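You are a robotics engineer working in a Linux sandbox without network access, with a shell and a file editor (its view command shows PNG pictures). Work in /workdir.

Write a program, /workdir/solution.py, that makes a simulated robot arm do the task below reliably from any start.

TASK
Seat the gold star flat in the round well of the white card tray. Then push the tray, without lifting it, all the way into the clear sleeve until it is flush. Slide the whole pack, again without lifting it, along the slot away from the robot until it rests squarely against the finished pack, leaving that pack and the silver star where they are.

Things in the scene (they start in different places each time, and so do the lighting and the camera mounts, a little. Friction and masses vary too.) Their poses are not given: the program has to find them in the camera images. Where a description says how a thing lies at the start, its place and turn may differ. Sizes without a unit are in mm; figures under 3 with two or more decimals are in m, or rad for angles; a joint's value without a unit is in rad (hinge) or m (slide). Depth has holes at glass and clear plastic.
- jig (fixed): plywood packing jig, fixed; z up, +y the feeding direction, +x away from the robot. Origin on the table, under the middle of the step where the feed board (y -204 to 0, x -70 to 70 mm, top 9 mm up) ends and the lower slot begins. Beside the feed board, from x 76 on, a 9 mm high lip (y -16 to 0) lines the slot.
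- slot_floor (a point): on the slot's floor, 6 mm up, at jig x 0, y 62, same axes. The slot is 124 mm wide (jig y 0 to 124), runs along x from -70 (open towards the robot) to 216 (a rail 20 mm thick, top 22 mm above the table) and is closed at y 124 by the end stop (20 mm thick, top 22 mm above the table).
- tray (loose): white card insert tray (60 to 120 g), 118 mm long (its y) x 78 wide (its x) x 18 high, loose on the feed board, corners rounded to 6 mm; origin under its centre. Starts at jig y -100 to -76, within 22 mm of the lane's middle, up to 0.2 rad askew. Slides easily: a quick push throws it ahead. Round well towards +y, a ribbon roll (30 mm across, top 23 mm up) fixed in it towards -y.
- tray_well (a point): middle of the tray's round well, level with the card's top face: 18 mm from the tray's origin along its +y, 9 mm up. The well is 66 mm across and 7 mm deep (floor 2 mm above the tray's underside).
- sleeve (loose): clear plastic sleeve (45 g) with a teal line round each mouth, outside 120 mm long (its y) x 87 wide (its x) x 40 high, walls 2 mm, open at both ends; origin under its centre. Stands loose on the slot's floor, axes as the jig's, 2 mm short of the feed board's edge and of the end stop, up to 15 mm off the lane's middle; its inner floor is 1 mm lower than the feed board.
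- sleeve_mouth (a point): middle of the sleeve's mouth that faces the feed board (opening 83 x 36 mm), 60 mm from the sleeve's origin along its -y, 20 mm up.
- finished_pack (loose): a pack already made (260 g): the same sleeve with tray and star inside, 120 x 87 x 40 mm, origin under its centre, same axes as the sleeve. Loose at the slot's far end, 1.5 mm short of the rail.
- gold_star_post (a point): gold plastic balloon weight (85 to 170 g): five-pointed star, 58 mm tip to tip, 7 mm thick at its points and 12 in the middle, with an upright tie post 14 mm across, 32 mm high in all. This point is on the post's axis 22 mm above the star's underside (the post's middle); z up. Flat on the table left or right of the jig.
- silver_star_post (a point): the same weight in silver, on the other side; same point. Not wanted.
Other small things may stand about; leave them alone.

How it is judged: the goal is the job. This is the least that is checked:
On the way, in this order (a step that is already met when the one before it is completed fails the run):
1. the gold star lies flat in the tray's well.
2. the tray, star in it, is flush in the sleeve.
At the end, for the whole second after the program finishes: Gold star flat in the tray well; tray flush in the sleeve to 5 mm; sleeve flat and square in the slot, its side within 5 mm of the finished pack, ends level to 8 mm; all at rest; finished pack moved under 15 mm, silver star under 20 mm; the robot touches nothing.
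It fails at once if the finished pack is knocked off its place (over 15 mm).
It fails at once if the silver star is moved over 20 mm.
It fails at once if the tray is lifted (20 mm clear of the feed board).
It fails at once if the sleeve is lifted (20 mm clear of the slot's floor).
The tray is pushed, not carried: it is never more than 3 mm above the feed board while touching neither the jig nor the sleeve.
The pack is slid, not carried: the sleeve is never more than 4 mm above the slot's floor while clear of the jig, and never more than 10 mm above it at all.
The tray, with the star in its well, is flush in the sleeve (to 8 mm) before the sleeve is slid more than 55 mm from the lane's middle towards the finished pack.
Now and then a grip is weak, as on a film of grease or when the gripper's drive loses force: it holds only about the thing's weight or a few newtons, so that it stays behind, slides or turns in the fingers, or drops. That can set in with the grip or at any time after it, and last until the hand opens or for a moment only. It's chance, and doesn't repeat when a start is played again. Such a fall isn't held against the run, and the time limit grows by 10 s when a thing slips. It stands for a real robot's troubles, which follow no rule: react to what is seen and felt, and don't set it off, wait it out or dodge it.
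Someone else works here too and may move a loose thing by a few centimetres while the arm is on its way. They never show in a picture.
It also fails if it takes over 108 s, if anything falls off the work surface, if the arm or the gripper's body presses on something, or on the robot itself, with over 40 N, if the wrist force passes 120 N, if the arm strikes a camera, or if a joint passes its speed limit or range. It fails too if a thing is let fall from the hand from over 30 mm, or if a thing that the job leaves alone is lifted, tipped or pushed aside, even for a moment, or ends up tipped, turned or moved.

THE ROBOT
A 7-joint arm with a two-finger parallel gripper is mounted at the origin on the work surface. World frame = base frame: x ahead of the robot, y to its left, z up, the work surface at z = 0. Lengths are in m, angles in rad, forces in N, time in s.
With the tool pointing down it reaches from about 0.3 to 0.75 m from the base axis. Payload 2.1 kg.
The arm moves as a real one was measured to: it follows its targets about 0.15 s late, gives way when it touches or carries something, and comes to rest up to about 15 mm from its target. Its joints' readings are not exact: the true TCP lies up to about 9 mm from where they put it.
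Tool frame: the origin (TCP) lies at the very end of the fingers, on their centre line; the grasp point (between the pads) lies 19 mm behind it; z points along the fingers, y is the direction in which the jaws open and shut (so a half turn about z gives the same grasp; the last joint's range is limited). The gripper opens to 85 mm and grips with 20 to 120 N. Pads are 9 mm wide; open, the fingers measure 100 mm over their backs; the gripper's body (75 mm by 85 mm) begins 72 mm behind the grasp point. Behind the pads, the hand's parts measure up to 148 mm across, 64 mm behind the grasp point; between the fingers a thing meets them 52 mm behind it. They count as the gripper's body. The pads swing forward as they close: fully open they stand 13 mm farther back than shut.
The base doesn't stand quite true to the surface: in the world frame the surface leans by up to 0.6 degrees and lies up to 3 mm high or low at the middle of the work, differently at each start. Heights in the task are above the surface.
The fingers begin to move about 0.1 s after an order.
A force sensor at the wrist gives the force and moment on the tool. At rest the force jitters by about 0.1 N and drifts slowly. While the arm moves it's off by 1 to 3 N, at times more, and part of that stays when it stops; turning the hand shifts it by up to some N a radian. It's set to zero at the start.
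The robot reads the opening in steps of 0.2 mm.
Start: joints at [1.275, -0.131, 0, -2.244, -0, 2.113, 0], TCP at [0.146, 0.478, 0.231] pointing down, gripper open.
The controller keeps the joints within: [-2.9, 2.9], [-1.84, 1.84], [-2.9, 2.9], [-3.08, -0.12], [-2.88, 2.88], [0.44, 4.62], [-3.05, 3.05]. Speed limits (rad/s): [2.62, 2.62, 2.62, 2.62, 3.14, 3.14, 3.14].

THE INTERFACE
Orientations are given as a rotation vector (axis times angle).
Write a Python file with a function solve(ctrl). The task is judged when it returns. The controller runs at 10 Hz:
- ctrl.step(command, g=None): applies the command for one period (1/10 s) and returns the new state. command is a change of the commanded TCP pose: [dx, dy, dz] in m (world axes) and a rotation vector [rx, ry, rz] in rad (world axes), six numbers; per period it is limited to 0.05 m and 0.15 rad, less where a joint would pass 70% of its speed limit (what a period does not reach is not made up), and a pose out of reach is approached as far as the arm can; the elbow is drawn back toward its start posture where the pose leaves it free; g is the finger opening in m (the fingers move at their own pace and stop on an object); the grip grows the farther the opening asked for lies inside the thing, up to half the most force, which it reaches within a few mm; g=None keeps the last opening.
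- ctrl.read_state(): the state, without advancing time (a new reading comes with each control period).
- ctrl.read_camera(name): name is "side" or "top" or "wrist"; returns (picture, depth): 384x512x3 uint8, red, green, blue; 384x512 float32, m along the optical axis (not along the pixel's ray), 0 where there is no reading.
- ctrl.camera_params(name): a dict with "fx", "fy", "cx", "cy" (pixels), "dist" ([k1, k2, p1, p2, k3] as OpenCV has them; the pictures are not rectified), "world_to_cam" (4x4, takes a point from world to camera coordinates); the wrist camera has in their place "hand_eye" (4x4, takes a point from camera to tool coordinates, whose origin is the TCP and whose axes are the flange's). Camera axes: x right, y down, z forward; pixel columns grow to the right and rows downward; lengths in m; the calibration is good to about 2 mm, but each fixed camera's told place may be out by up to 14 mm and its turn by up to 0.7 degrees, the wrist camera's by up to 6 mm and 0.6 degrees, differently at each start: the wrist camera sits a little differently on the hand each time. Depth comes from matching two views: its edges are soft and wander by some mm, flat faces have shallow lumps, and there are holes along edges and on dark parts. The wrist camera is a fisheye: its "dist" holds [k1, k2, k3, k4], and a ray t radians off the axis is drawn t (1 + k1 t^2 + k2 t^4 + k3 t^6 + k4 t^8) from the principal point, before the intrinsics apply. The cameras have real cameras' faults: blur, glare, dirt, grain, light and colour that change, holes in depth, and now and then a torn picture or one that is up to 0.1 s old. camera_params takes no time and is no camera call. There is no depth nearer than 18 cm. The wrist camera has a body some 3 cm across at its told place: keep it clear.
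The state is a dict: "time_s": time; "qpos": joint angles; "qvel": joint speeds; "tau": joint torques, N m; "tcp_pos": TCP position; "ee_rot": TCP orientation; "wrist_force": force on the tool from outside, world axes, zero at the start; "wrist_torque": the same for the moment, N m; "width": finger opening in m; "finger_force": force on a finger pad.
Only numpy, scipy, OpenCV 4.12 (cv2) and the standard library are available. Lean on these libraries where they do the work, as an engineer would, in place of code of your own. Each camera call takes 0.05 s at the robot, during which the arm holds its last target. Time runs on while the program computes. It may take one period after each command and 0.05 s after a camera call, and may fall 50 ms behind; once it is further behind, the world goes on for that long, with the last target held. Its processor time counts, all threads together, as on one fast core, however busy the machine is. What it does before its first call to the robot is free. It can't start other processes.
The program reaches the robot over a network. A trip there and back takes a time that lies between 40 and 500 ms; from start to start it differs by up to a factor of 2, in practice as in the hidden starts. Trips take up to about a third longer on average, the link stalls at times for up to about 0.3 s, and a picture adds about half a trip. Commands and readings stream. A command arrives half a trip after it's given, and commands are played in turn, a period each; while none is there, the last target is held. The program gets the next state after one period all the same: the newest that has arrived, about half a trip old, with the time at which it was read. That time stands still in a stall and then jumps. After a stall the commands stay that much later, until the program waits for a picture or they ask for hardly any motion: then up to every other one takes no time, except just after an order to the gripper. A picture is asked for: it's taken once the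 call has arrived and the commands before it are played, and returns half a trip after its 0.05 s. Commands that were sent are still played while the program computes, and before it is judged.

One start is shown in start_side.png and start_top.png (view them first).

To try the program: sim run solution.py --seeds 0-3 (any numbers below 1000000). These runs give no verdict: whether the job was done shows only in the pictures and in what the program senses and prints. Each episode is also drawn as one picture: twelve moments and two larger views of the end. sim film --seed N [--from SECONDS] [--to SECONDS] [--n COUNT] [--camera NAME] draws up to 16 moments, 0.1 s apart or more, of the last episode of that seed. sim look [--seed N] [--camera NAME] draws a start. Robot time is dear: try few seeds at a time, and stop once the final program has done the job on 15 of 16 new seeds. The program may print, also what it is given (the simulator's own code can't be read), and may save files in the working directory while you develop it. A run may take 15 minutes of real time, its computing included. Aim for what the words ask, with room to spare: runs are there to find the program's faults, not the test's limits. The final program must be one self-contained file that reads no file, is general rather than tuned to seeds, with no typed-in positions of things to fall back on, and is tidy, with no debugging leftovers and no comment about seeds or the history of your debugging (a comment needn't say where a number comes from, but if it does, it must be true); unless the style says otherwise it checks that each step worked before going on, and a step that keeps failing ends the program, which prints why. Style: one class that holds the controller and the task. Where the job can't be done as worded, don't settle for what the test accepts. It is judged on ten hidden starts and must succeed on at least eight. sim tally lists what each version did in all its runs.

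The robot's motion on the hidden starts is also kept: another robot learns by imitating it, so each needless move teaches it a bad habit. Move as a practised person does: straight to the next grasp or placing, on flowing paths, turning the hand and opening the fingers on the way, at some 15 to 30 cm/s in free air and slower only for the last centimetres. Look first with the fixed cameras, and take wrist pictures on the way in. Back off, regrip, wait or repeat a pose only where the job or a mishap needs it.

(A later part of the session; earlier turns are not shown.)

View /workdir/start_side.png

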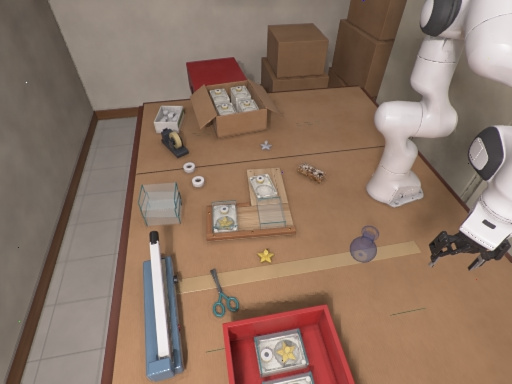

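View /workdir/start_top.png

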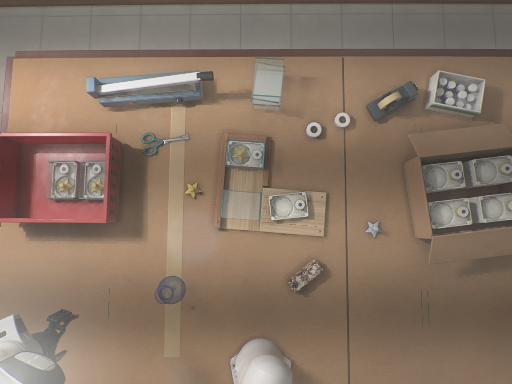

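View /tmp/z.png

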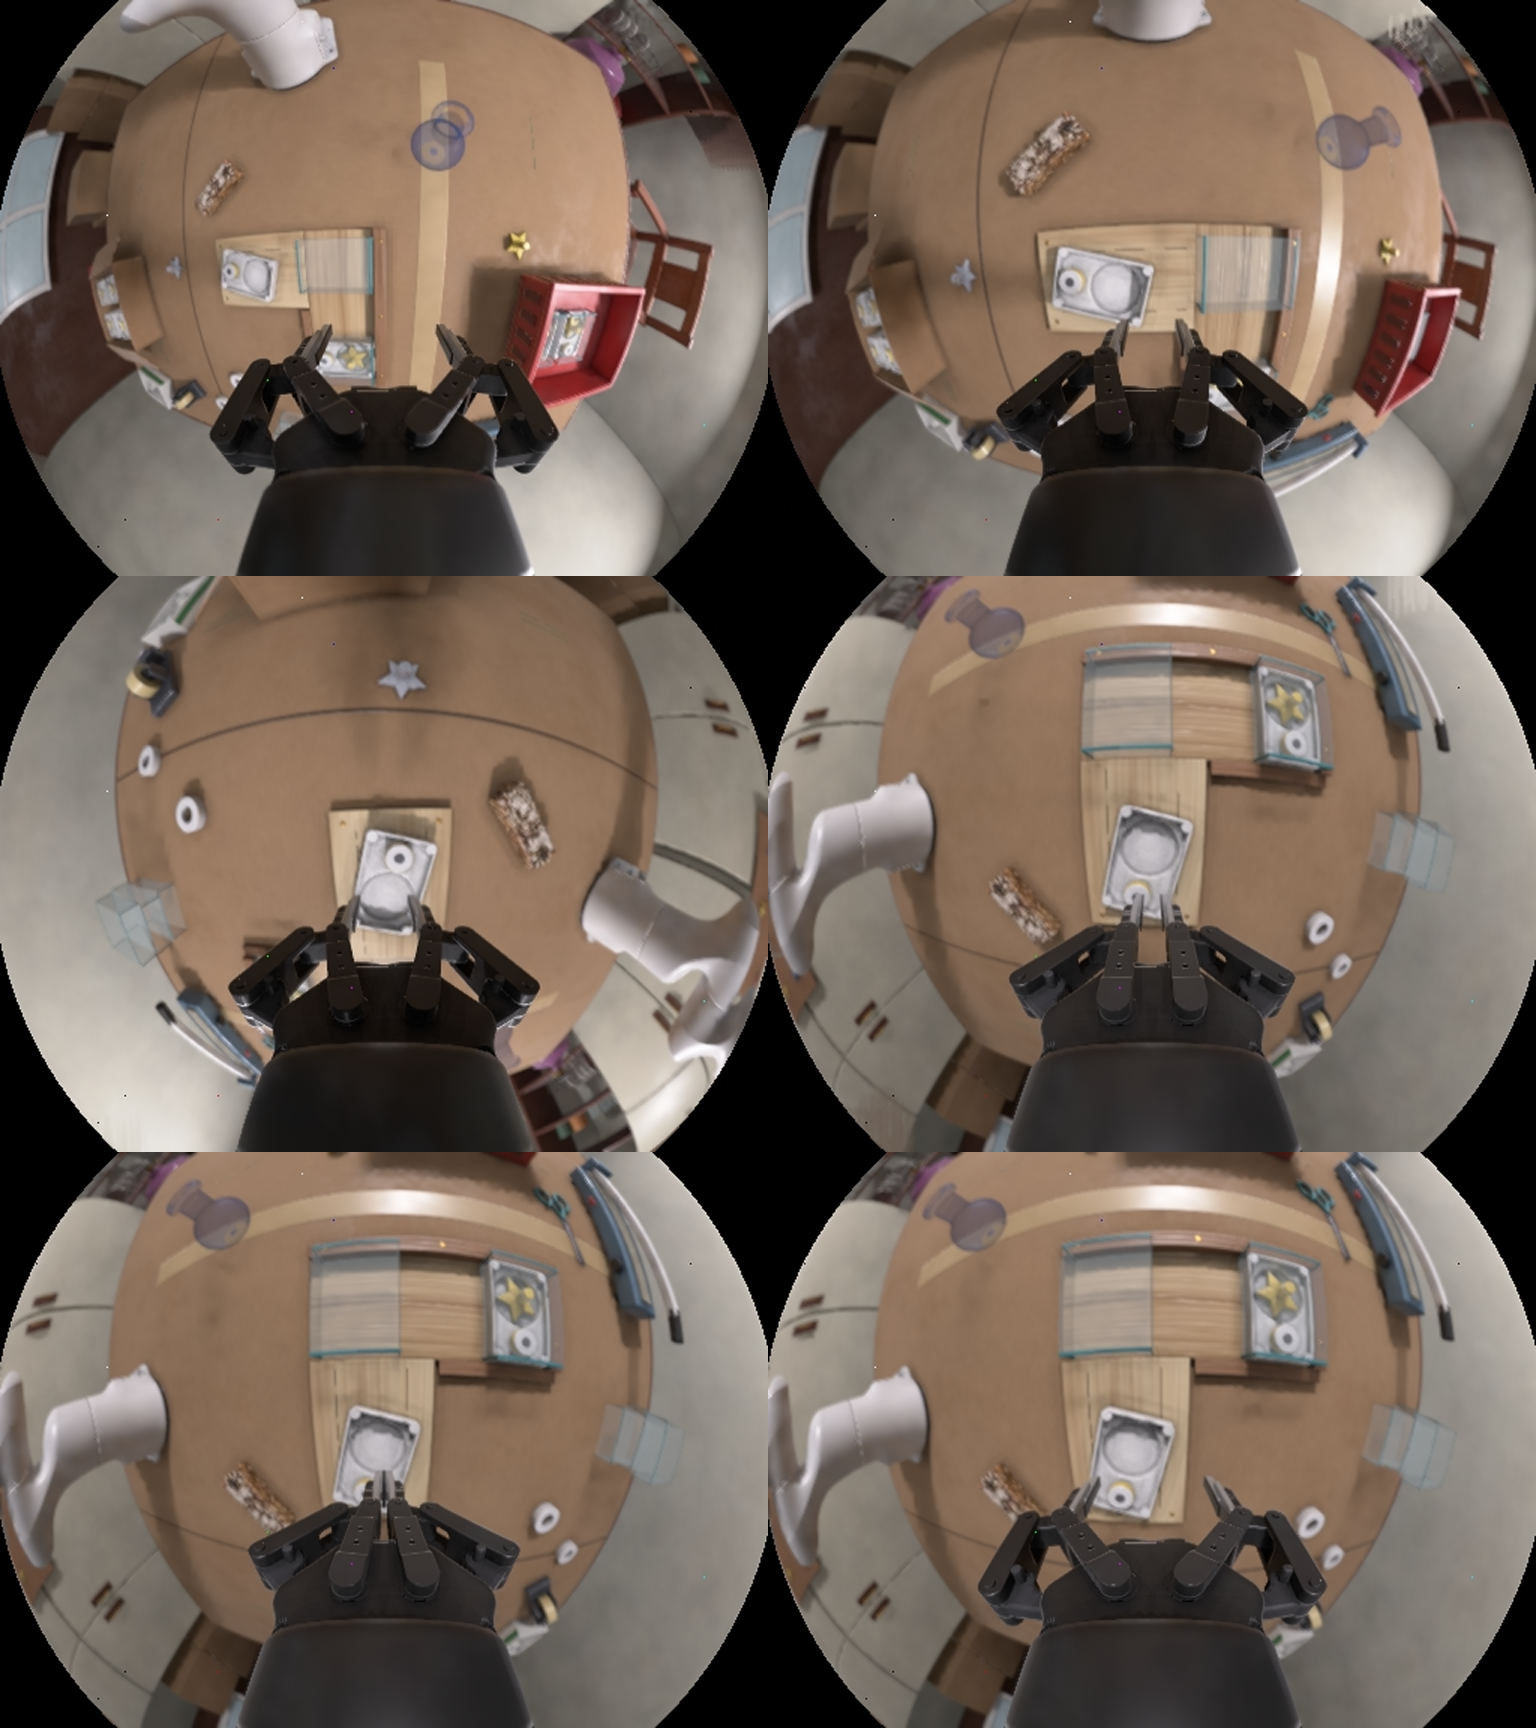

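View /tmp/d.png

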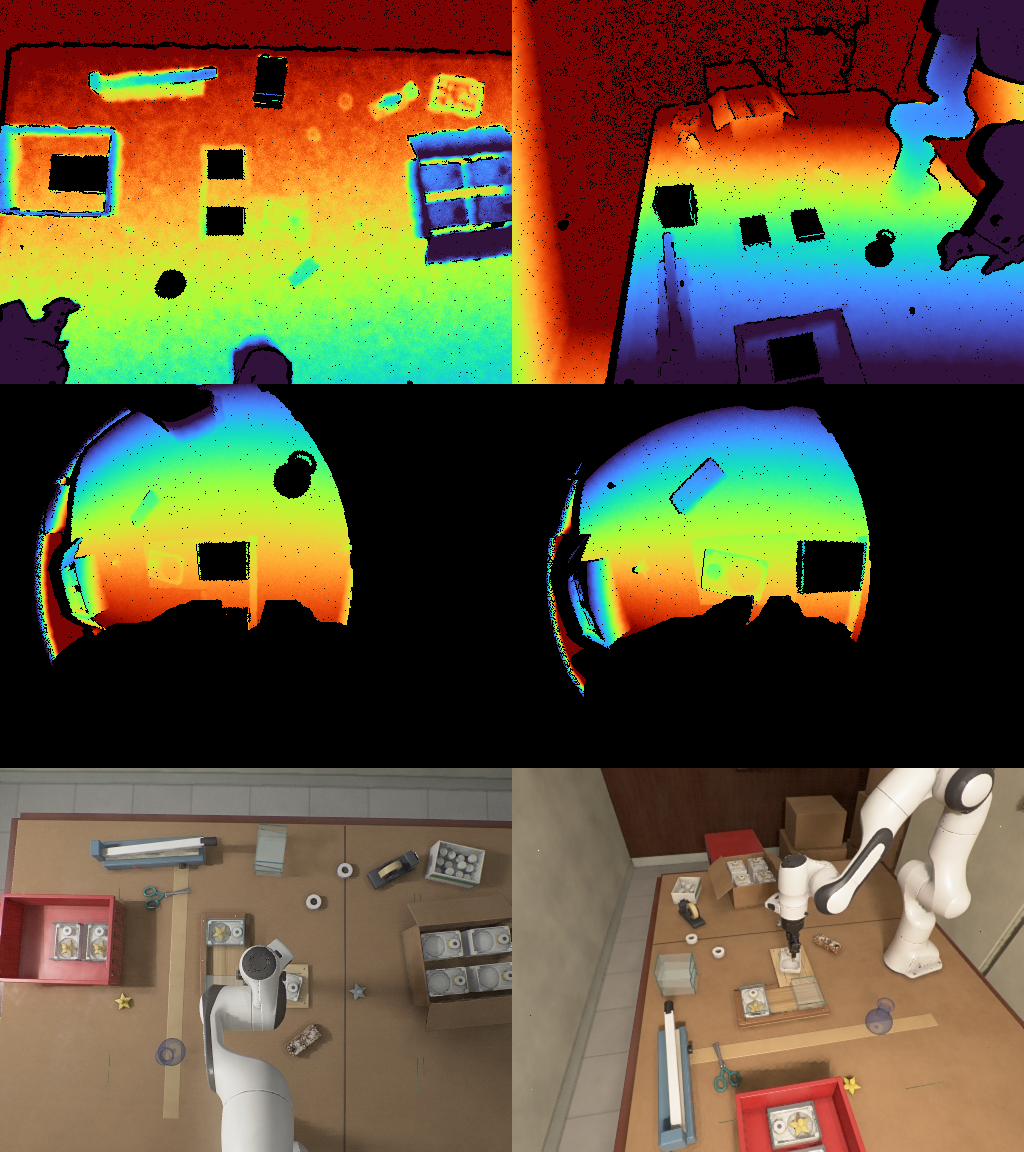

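```bash
cd /workdir; cat > dev/kin.py <<'E'
import numpy as np
from scipy.spatial.transform import Rotation as R
DH=[(0,.333,0),(0,0,-np.pi/2),(0,.316,np.pi/2),(.0825,0,np.pi/2),(-.0825,.384,-np.pi/2),(0,0,np.pi/2),(.088,0,np.pi/2)]
def fk(q,L=0):
    T=np.eye(4);Z=[];O=[]
    for (a,d,al),t in zip(DH,q):
        ca,sa,c,s=np.cos(al),np.sin(al),np.cos(t),np.sin(t)
        T=T@np.array([[c,-s,0,a],[s*ca,c*ca,-sa,-d*sa],[s*sa,c*sa,ca,d*ca],[0,0,0,1]])
        Z.append(T[:3,2]);O.append(T[:3,3])
    p=T[:3,3]+T[:3,2]*(.107+L);Z=np.array(Z);O=np.array(O)
    return p,T[:3,:3],np.vstack([np.cross(Z,p-O).T,Z.T])
E
cat > /tmp/a.py <<'E'
import sys;sys.path.insert(0,'dev')
from kin import *
import pickle,cv2
np.set_printoptions(precision=2,suppress=True,linewidth=200)
P,log,pics=pickle.load(open('dev/data/probe0.pkl','rb'))
for k in (0,50,100):
  s=log[k][2];p,r,J=fk(s['qpos']);print(r.T@(s['tcp_pos']-p)*1e3,(R.from_matrix(r).inv()*R.from_rotvec(s['ee_rot'])).as_rotvec())
for p,r,s in log[::3]: print('%.2f'%s['time_s'],s['qpos'],s['qvel'],s['tau'])
W=[p[1][...,::-1] for p in pics if p[0]=='wrist']
z=lambda i,x,y,w,h,k:cv2.resize(W[i][y:y+h,x:x+w],None,fx=k,fy=k,interpolation=cv2.INTER_CUBIC)
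cv2.imwrite('/tmp/z.png',cv2.vconcat([cv2.hconcat([z(6,185,45,200,100,7)]),cv2.hconcat([z(6,185,155,100,100,7),z(3,210,150,100,100,7)]),z(0,155,205,200,60,7)]))
E
python3 /tmp/a.py
```

View /tmp/z.png

```text
[  0.    -0.   191.43] [ 0. -0.  0.]
[ -0.    -0.   191.43] [ 0. -0.  0.]
[  0.    -0.   191.43] [0. 0. 0.]
0.42 [ 1.28 -0.13 -0.   -2.24  0.    2.11  0.  ] [-0. -0. -0.  0.  0.  0. -0.] [  0.26 -26.57   0.17  23.25   0.64   2.4   -0.  ]
1.65 [ 1.28 -0.13 -0.   -2.24 -0.    2.11 -0.  ] [ 0. -0. -0. -0.  0.  0.  0.] [  0.22 -26.58   0.15  23.26   0.61   2.39  -0.  ]
1.95 [ 1.27 -0.13 -0.   -2.24  0.    2.11  0.  ] [-0.   -0.   -0.01 -0.    0.   -0.    0.  ] [ -0.53 -26.6   -0.64  22.95   0.63   2.37   0.13]
2.22 [ 1.26 -0.13 -0.02 -2.25 -0.    2.11  0.  ] [-0.14 -0.01 -0.12 -0.08  0.   -0.    0.08] [ -1.83 -29.33  -1.69  22.6    0.34   2.39   0.45]
2.55 [ 1.2  -0.17 -0.06 -2.31 -0.    2.11  0.05] [-0.25 -0.18 -0.17 -0.21 -0.03 -0.    0.24] [ -1.81 -27.45  -1.38  22.5   -0.15   2.76   0.51]
2.83 [ 1.11 -0.22 -0.12 -2.36 -0.02  2.11  0.13] [-0.3  -0.12 -0.19 -0.15 -0.03  0.03  0.14] [  3.39 -25.1    4.17  23.03   0.1    3.31   0.32]
3.14 [ 1.01 -0.24 -0.17 -2.4  -0.04  2.13  0.21] [-0.43  0.   -0.24 -0.05 -0.07  0.07  0.24] [ -1.48 -24.32  -0.29  22.56  -0.11   3.22   0.42]
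3.45 [ 0.88 -0.24 -0.24 -2.4  -0.05  2.15  0.29] [-0.37  0.02 -0.16 -0.   -0.01  0.09  0.28] [ -0.4  -20.82   1.08  22.95  -0.16   3.22   0.41]
3.74 [ 0.79 -0.2  -0.27 -2.38 -0.05  2.18  0.36] [-0.29  0.19 -0.08  0.16  0.    0.05  0.22] [ -0.31 -22.22   1.23  23.85   0.37   3.33   0.37]
4.01 [ 0.72 -0.15 -0.28 -2.34 -0.05  2.18  0.41] [-0.17  0.15  0.    0.13  0.   -0.    0.14] [  0.04 -24.51   1.52  23.56   1.     3.27   0.34]
4.34 [ 0.7  -0.13 -0.27 -2.32 -0.05  2.18  0.43] [-0.06 -0.    0.09 -0.   -0.    0.    0.04] [ -0.76 -25.15   2.01  23.67   1.4    3.14   0.39]
5.14 [ 0.65 -0.13 -0.23 -2.32 -0.05  2.18  0.44] [-0. -0.  0. -0. -0.  0. -0.] [ -0.7  -25.11   1.77  23.48   1.59   3.07   0.32]
5.41 [ 0.64 -0.13 -0.22 -2.32 -0.05  2.18  0.44] [-0.08  0.01  0.04 -0.   -0.    0.    0.  ] [ -1.64 -24.81   0.93  22.38   1.58   3.05   0.09]
5.72 [ 0.59 -0.13 -0.22 -2.35 -0.05  2.2   0.41] [-0.28  0.   -0.01 -0.21 -0.    0.18 -0.24] [ -1.82 -24.79  -1.05  21.38   0.93   3.23  -0.39]
5.97 [ 0.52 -0.12 -0.24 -2.41 -0.05  2.26  0.33] [-0.28  0.02 -0.14 -0.25  0.    0.27 -0.39] [ -1.21 -24.11  -0.38  21.08   0.64   3.22  -0.38]
6.33 [ 0.42 -0.1  -0.3  -2.49 -0.05  2.37  0.18] [-0.26  0.12 -0.12 -0.13 -0.    0.27 -0.39] [ -0.43 -23.96   0.46  20.48   0.73   3.3   -0.31]
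6.58 [ 0.36 -0.07 -0.32 -2.51 -0.05  2.42  0.1 ] [-0.23  0.14 -0.04 -0.05  0.    0.19 -0.29] [ -0.49 -24.47   0.18  19.79   1.42   3.22  -0.41]
6.92 [ 0.32 -0.04 -0.32 -2.51 -0.04  2.46  0.04] [-0.04  0.    0.05 -0.    0.01  0.01 -0.02] [ -0.61 -25.26   1.67  19.57   1.49   3.24  -0.43]
8.17 [ 0.25 -0.04 -0.25 -2.51 -0.04  2.46  0.04] [-0.01  0.    0.01 -0.    0.   -0.   -0.  ] [ -0.99 -25.52   0.95  19.53   1.49   3.22  -0.34]
8.87 [ 0.24 -0.04 -0.24 -2.51 -0.04  2.46  0.04] [-0. -0.  0.  0. -0. -0.  0.] [ -0.96 -25.62   0.98  19.42   1.5    3.28  -0.37]
9.18 [ 0.24 -0.04 -0.24 -2.51 -0.04  2.46  0.03] [-0.06  0.    0.06  0.    0.    0.   -0.06] [ -1.17 -25.56   0.92  19.38   1.53   3.17  -0.37]
9.53 [ 0.21 -0.04 -0.22 -2.51 -0.04  2.46 -0.1 ] [-0.1   0.02  0.02 -0.01  0.01  0.02 -0.72] [ -1.23 -25.27   0.73  19.09   1.41   3.24  -0.44]
9.84 [ 0.18 -0.03 -0.22 -2.51 -0.03  2.47 -0.36] [-0.11  0.03 -0.   -0.    0.01  0.03 -1.06] [ -1.36 -25.49   0.54  19.01   1.46   3.29  -0.46]
10.13 [ 0.14 -0.02 -0.22 -2.51 -0.03  2.48 -0.7 ] [-0.12  0.04  0.    0.    0.02  0.04 -1.25] [ -1.06 -25.74   0.57  19.13   1.42   3.28  -0.43]
10.41 [ 0.11 -0.01 -0.22 -2.51 -0.02  2.49 -1.05] [-0.13  0.04 -0.    0.    0.02  0.04 -1.27] [ -1.07 -26.05   0.73  19.44   1.39   3.24  -0.41]
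10.74 [ 0.07  0.01 -0.21 -2.51 -0.02  2.5  -1.44] [-0.12  0.03  0.03  0.    0.02  0.04 -0.98] [ -0.96 -26.42   0.79  19.82   1.4    3.31  -0.3 ]
11.03 [ 0.03  0.01 -0.2  -2.51 -0.01  2.51 -1.65] [-0.09  0.02  0.06  0.01  0.    0.01 -0.51] [ -0.86 -26.62   0.85  19.98   1.37   3.31  -0.32]
11.30 [ 0.01  0.02 -0.18 -2.51 -0.01  2.51 -1.72] [-0.06  0.    0.07  0.    0.   -0.   -0.06] [ -1.07 -26.75   0.61  19.98   1.31   3.36  -0.4 ]
12.14 [-0.02  0.02 -0.15 -2.51 -0.01  2.51 -1.72] [-0.  0. -0. -0. -0. -0.  0.] [ -1.12 -26.87   0.62  20.     1.23   3.29  -0.31]
12.45 [-0.02  0.02 -0.15 -2.51 -0.01  2.51 -1.72] [-0.04  0.    0.03 -0.    0.03  0.    0.05] [ -1.3  -26.89   0.46  19.92   1.48   3.27   0.47]
12.75 [-0.03  0.02 -0.14 -2.51 -0.01  2.51 -1.62] [-0.02  0.    0.03  0.    0.    0.    0.61] [ -1.26 -26.93   0.51  19.92   1.42   3.27   0.53]
13.03 [-0.04  0.02 -0.13 -2.51 -0.01  2.51 -1.38] [-0.02  0.    0.02 -0.   -0.    0.    1.1 ] [ -1.18 -26.93   0.51  19.89   1.32   3.28   0.5 ]
13.32 [-0.05  0.02 -0.13 -2.51 -0.01  2.51 -1.02] [-0.02 -0.    0.02 -0.    0.    0.    1.29] [ -1.21 -26.95   0.58  19.82   1.22   3.19   0.47]
13.65 [-0.05  0.02 -0.12 -2.51 -0.01  2.51 -0.61] [-0.02  0.    0.02  0.   -0.    0.    1.16] [ -1.17 -26.84   0.57  19.79   1.17   3.28   0.45]
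13.90 [-0.05  0.02 -0.12 -2.51 -0.01  2.51 -0.36] [-0.02  0.    0.02  0.    0.   -0.    0.81] [ -1.13 -26.93   0.64  19.83   1.1    3.3    0.37]
14.23 [-0.06  0.02 -0.11 -2.51 -0.01  2.51 -0.2 ] [-0.03 -0.    0.03  0.    0.   -0.    0.22] [ -1.11 -26.9    0.65  19.77   1.16   3.18   0.38]
14.51 [-0.07  0.02 -0.1  -2.51 -0.01  2.51 -0.09] [-0.02  0.    0.02 -0.   -0.    0.    0.64] [ -1.13 -26.94   0.57  19.78   1.2    3.18   0.51]
14.82 [-0.07  0.02 -0.1  -2.51 -0.01  2.51  0.19] [-0.01  0.    0.01 -0.    0.    0.    1.11] [ -1.17 -26.96   0.55  19.84   1.12   3.2    0.44]
14.93 [-0.07  0.02 -0.1  -2.51 -0.01  2.51  0.32] [-0.01  0.    0.01  0.   -0.   -0.    1.21] [ -1.21 -26.95   0.54  19.77   1.13   3.26   0.45]
15.45 [-0.08  0.02 -0.09 -2.51 -0.01  2.51  0.87] [-0.01  0.    0.   -0.   -0.    0.    0.85] [ -1.22 -27.04   0.43  19.85   1.17   3.2    0.59]
15.75 [-0.08  0.02 -0.09 -2.51 -0.01  2.51  1.16] [-0.01  0.    0.01 -0.    0.    0.    0.91] [ -1.21 -27.02   0.55  19.84   1.07   3.25   0.42]
15.97 [-0.08  0.02 -0.09 -2.51 -0.01  2.51  1.32] [-0.02  0.    0.01  0.   -0.   -0.    0.5 ] [ -1.15 -27.1    0.6   19.93   0.97   3.23   0.3 ]
16.96 [-0.1   0.02 -0.07 -2.51 -0.01  2.51  1.39] [-0. -0.  0. -0.  0.  0.  0.] [ -1.11 -27.05   0.58  19.89   1.05   3.2    0.34]
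17.27 [-0.1   0.02 -0.07 -2.51 -0.01  2.51  1.39] [-0.01  0.    0.01  0.    0.    0.   -0.  ] [ -1.16 -27.09   0.67  19.85   1.1    3.21   0.39]
17.56 [-0.1   0.02 -0.07 -2.51 -0.01  2.51  1.39] [-0.01 -0.    0.03  0.   -0.    0.    0.02] [ -1.01 -27.06   0.77  19.73   1.1    3.2    0.34]
17.86 [-0.1   0.02 -0.06 -2.51 -0.01  2.51  1.4 ] [-0.   -0.    0.04 -0.    0.    0.    0.04] [ -0.89 -27.11   0.74  19.5    1.04   3.13   0.4 ]
18.15 [-0.1   0.02 -0.04 -2.51 -0.01  2.51  1.41] [-0.    0.    0.04  0.   -0.    0.    0.04] [ -0.73 -27.1    0.73  19.16   0.98   3.09   0.39]
18.47 [-0.1   0.02 -0.03 -2.51 -0.01  2.51  1.43] [-0.    0.    0.04 -0.   -0.   -0.    0.05] [ -0.3  -27.13   0.72  18.73   0.97   3.     0.36]
18.76 [-0.1   0.02 -0.02 -2.51 -0.01  2.51  1.44] [-0.   -0.    0.04 -0.   -0.   -0.    0.04] [  0.01 -27.23   0.65  18.53   0.97   2.99   0.38]
19.06 [-0.1   0.02 -0.01 -2.51 -0.01  2.51  1.45] [-0.    0.    0.02 -0.   -0.   -0.    0.02] [  0.19 -27.36   0.61  18.54   1.     2.99   0.38]
19.37 [-0.1   0.02 -0.01 -2.51 -0.01  2.51  1.45] [ 0. -0. -0. -0.  0.  0.  0.] [  0.24 -27.33   0.7   18.57   0.92   3.01   0.42]
20.13 [-0.1   0.02 -0.01 -2.51 -0.01  2.51  1.45] [-0.  0. -0. -0. -0. -0.  0.] [  0.22 -27.28   0.74  18.59   0.93   3.     0.39]
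20.45 [-0.1   0.02 -0.01 -2.51 -0.01  2.51  1.45] [-0. -0.  0. -0. -0.  0.  0.] [  0.23 -27.33   0.63  18.65   0.89   3.02   0.4 ]
20.73 [-0.1   0.02 -0.01 -2.51 -0.01  2.51  1.45] [-0.  0.  0. -0. -0.  0.  0.] [  0.29 -27.29   0.7   19.42   0.91   3.15   0.41]
21.06 [-0.1   0.02 -0.01 -2.51 -0.01  2.51  1.45] [-0.    0.01  0.    0.03 -0.    0.    0.  ] [  0.33 -26.96   0.79  20.04   0.92   3.19   0.33]
21.33 [-0.1   0.03 -0.01 -2.5  -0.01  2.51  1.45] [-0.    0.04  0.    0.05 -0.    0.    0.  ] [  0.37 -27.41   0.73  20.01   0.96   3.16   0.37]
21.66 [-0.1   0.04 -0.01 -2.48 -0.01  2.51  1.45] [0.   0.04 0.   0.04 0.   0.   0.  ] [  0.42 -27.88   0.72  20.07   0.92   3.     0.33]
21.94 [-0.1   0.05 -0.   -2.47 -0.01  2.51  1.45] [ 0.    0.03  0.    0.03 -0.   -0.    0.  ] [  0.41 -28.2    0.73  20.08   1.     2.8    0.34]
22.20 [-0.1   0.05 -0.   -2.46 -0.01  2.51  1.45] [0.   0.02 0.   0.02 0.   0.   0.  ] [  0.47 -28.52   0.76  20.05   0.94   2.76   0.33]
22.57 [-0.1   0.06 -0.   -2.46 -0.01  2.51  1.45] [-0. -0.  0.  0. -0.  0.  0.] [  0.44 -28.55   0.72  20.12   0.9    2.78   0.36]
22.80 [-0.1   0.06 -0.   -2.46 -0.01  2.51  1.45] [-0.  0. -0. -0.  0. -0.  0.] [  0.44 -28.53   0.78  20.11   0.92   2.8    0.43]
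23.17 [-0.1   0.06 -0.   -2.46 -0.01  2.51  1.45] [-0.    0.02  0.    0.    0.    0.    0.  ] [  0.42 -28.39   0.72  19.94   0.91   3.05   0.34]
23.47 [-0.1   0.07 -0.   -2.46 -0.01  2.51  1.45] [0.   0.03 0.   0.   0.   0.01 0.  ] [  0.48 -28.75   0.76  19.91   0.91   3.39   0.35]
23.76 [-0.1   0.08 -0.   -2.46 -0.01  2.52  1.45] [ 0.    0.02 -0.    0.   -0.    0.02 -0.  ] [  0.39 -29.09   0.72  19.89   0.87   3.37   0.34]
24.06 [-0.1   0.08 -0.   -2.46 -0.01  2.52  1.45] [ 0. -0. -0.  0. -0.  0.  0.] [  0.46 -28.97   0.77  19.8    0.86   3.35   0.36]
24.34 [-0.1   0.08 -0.   -2.46 -0.01  2.52  1.45] [-0.  0. -0. -0.  0. -0. -0.] [  0.47 -29.04   0.72  19.75   0.9    3.33   0.42]
```

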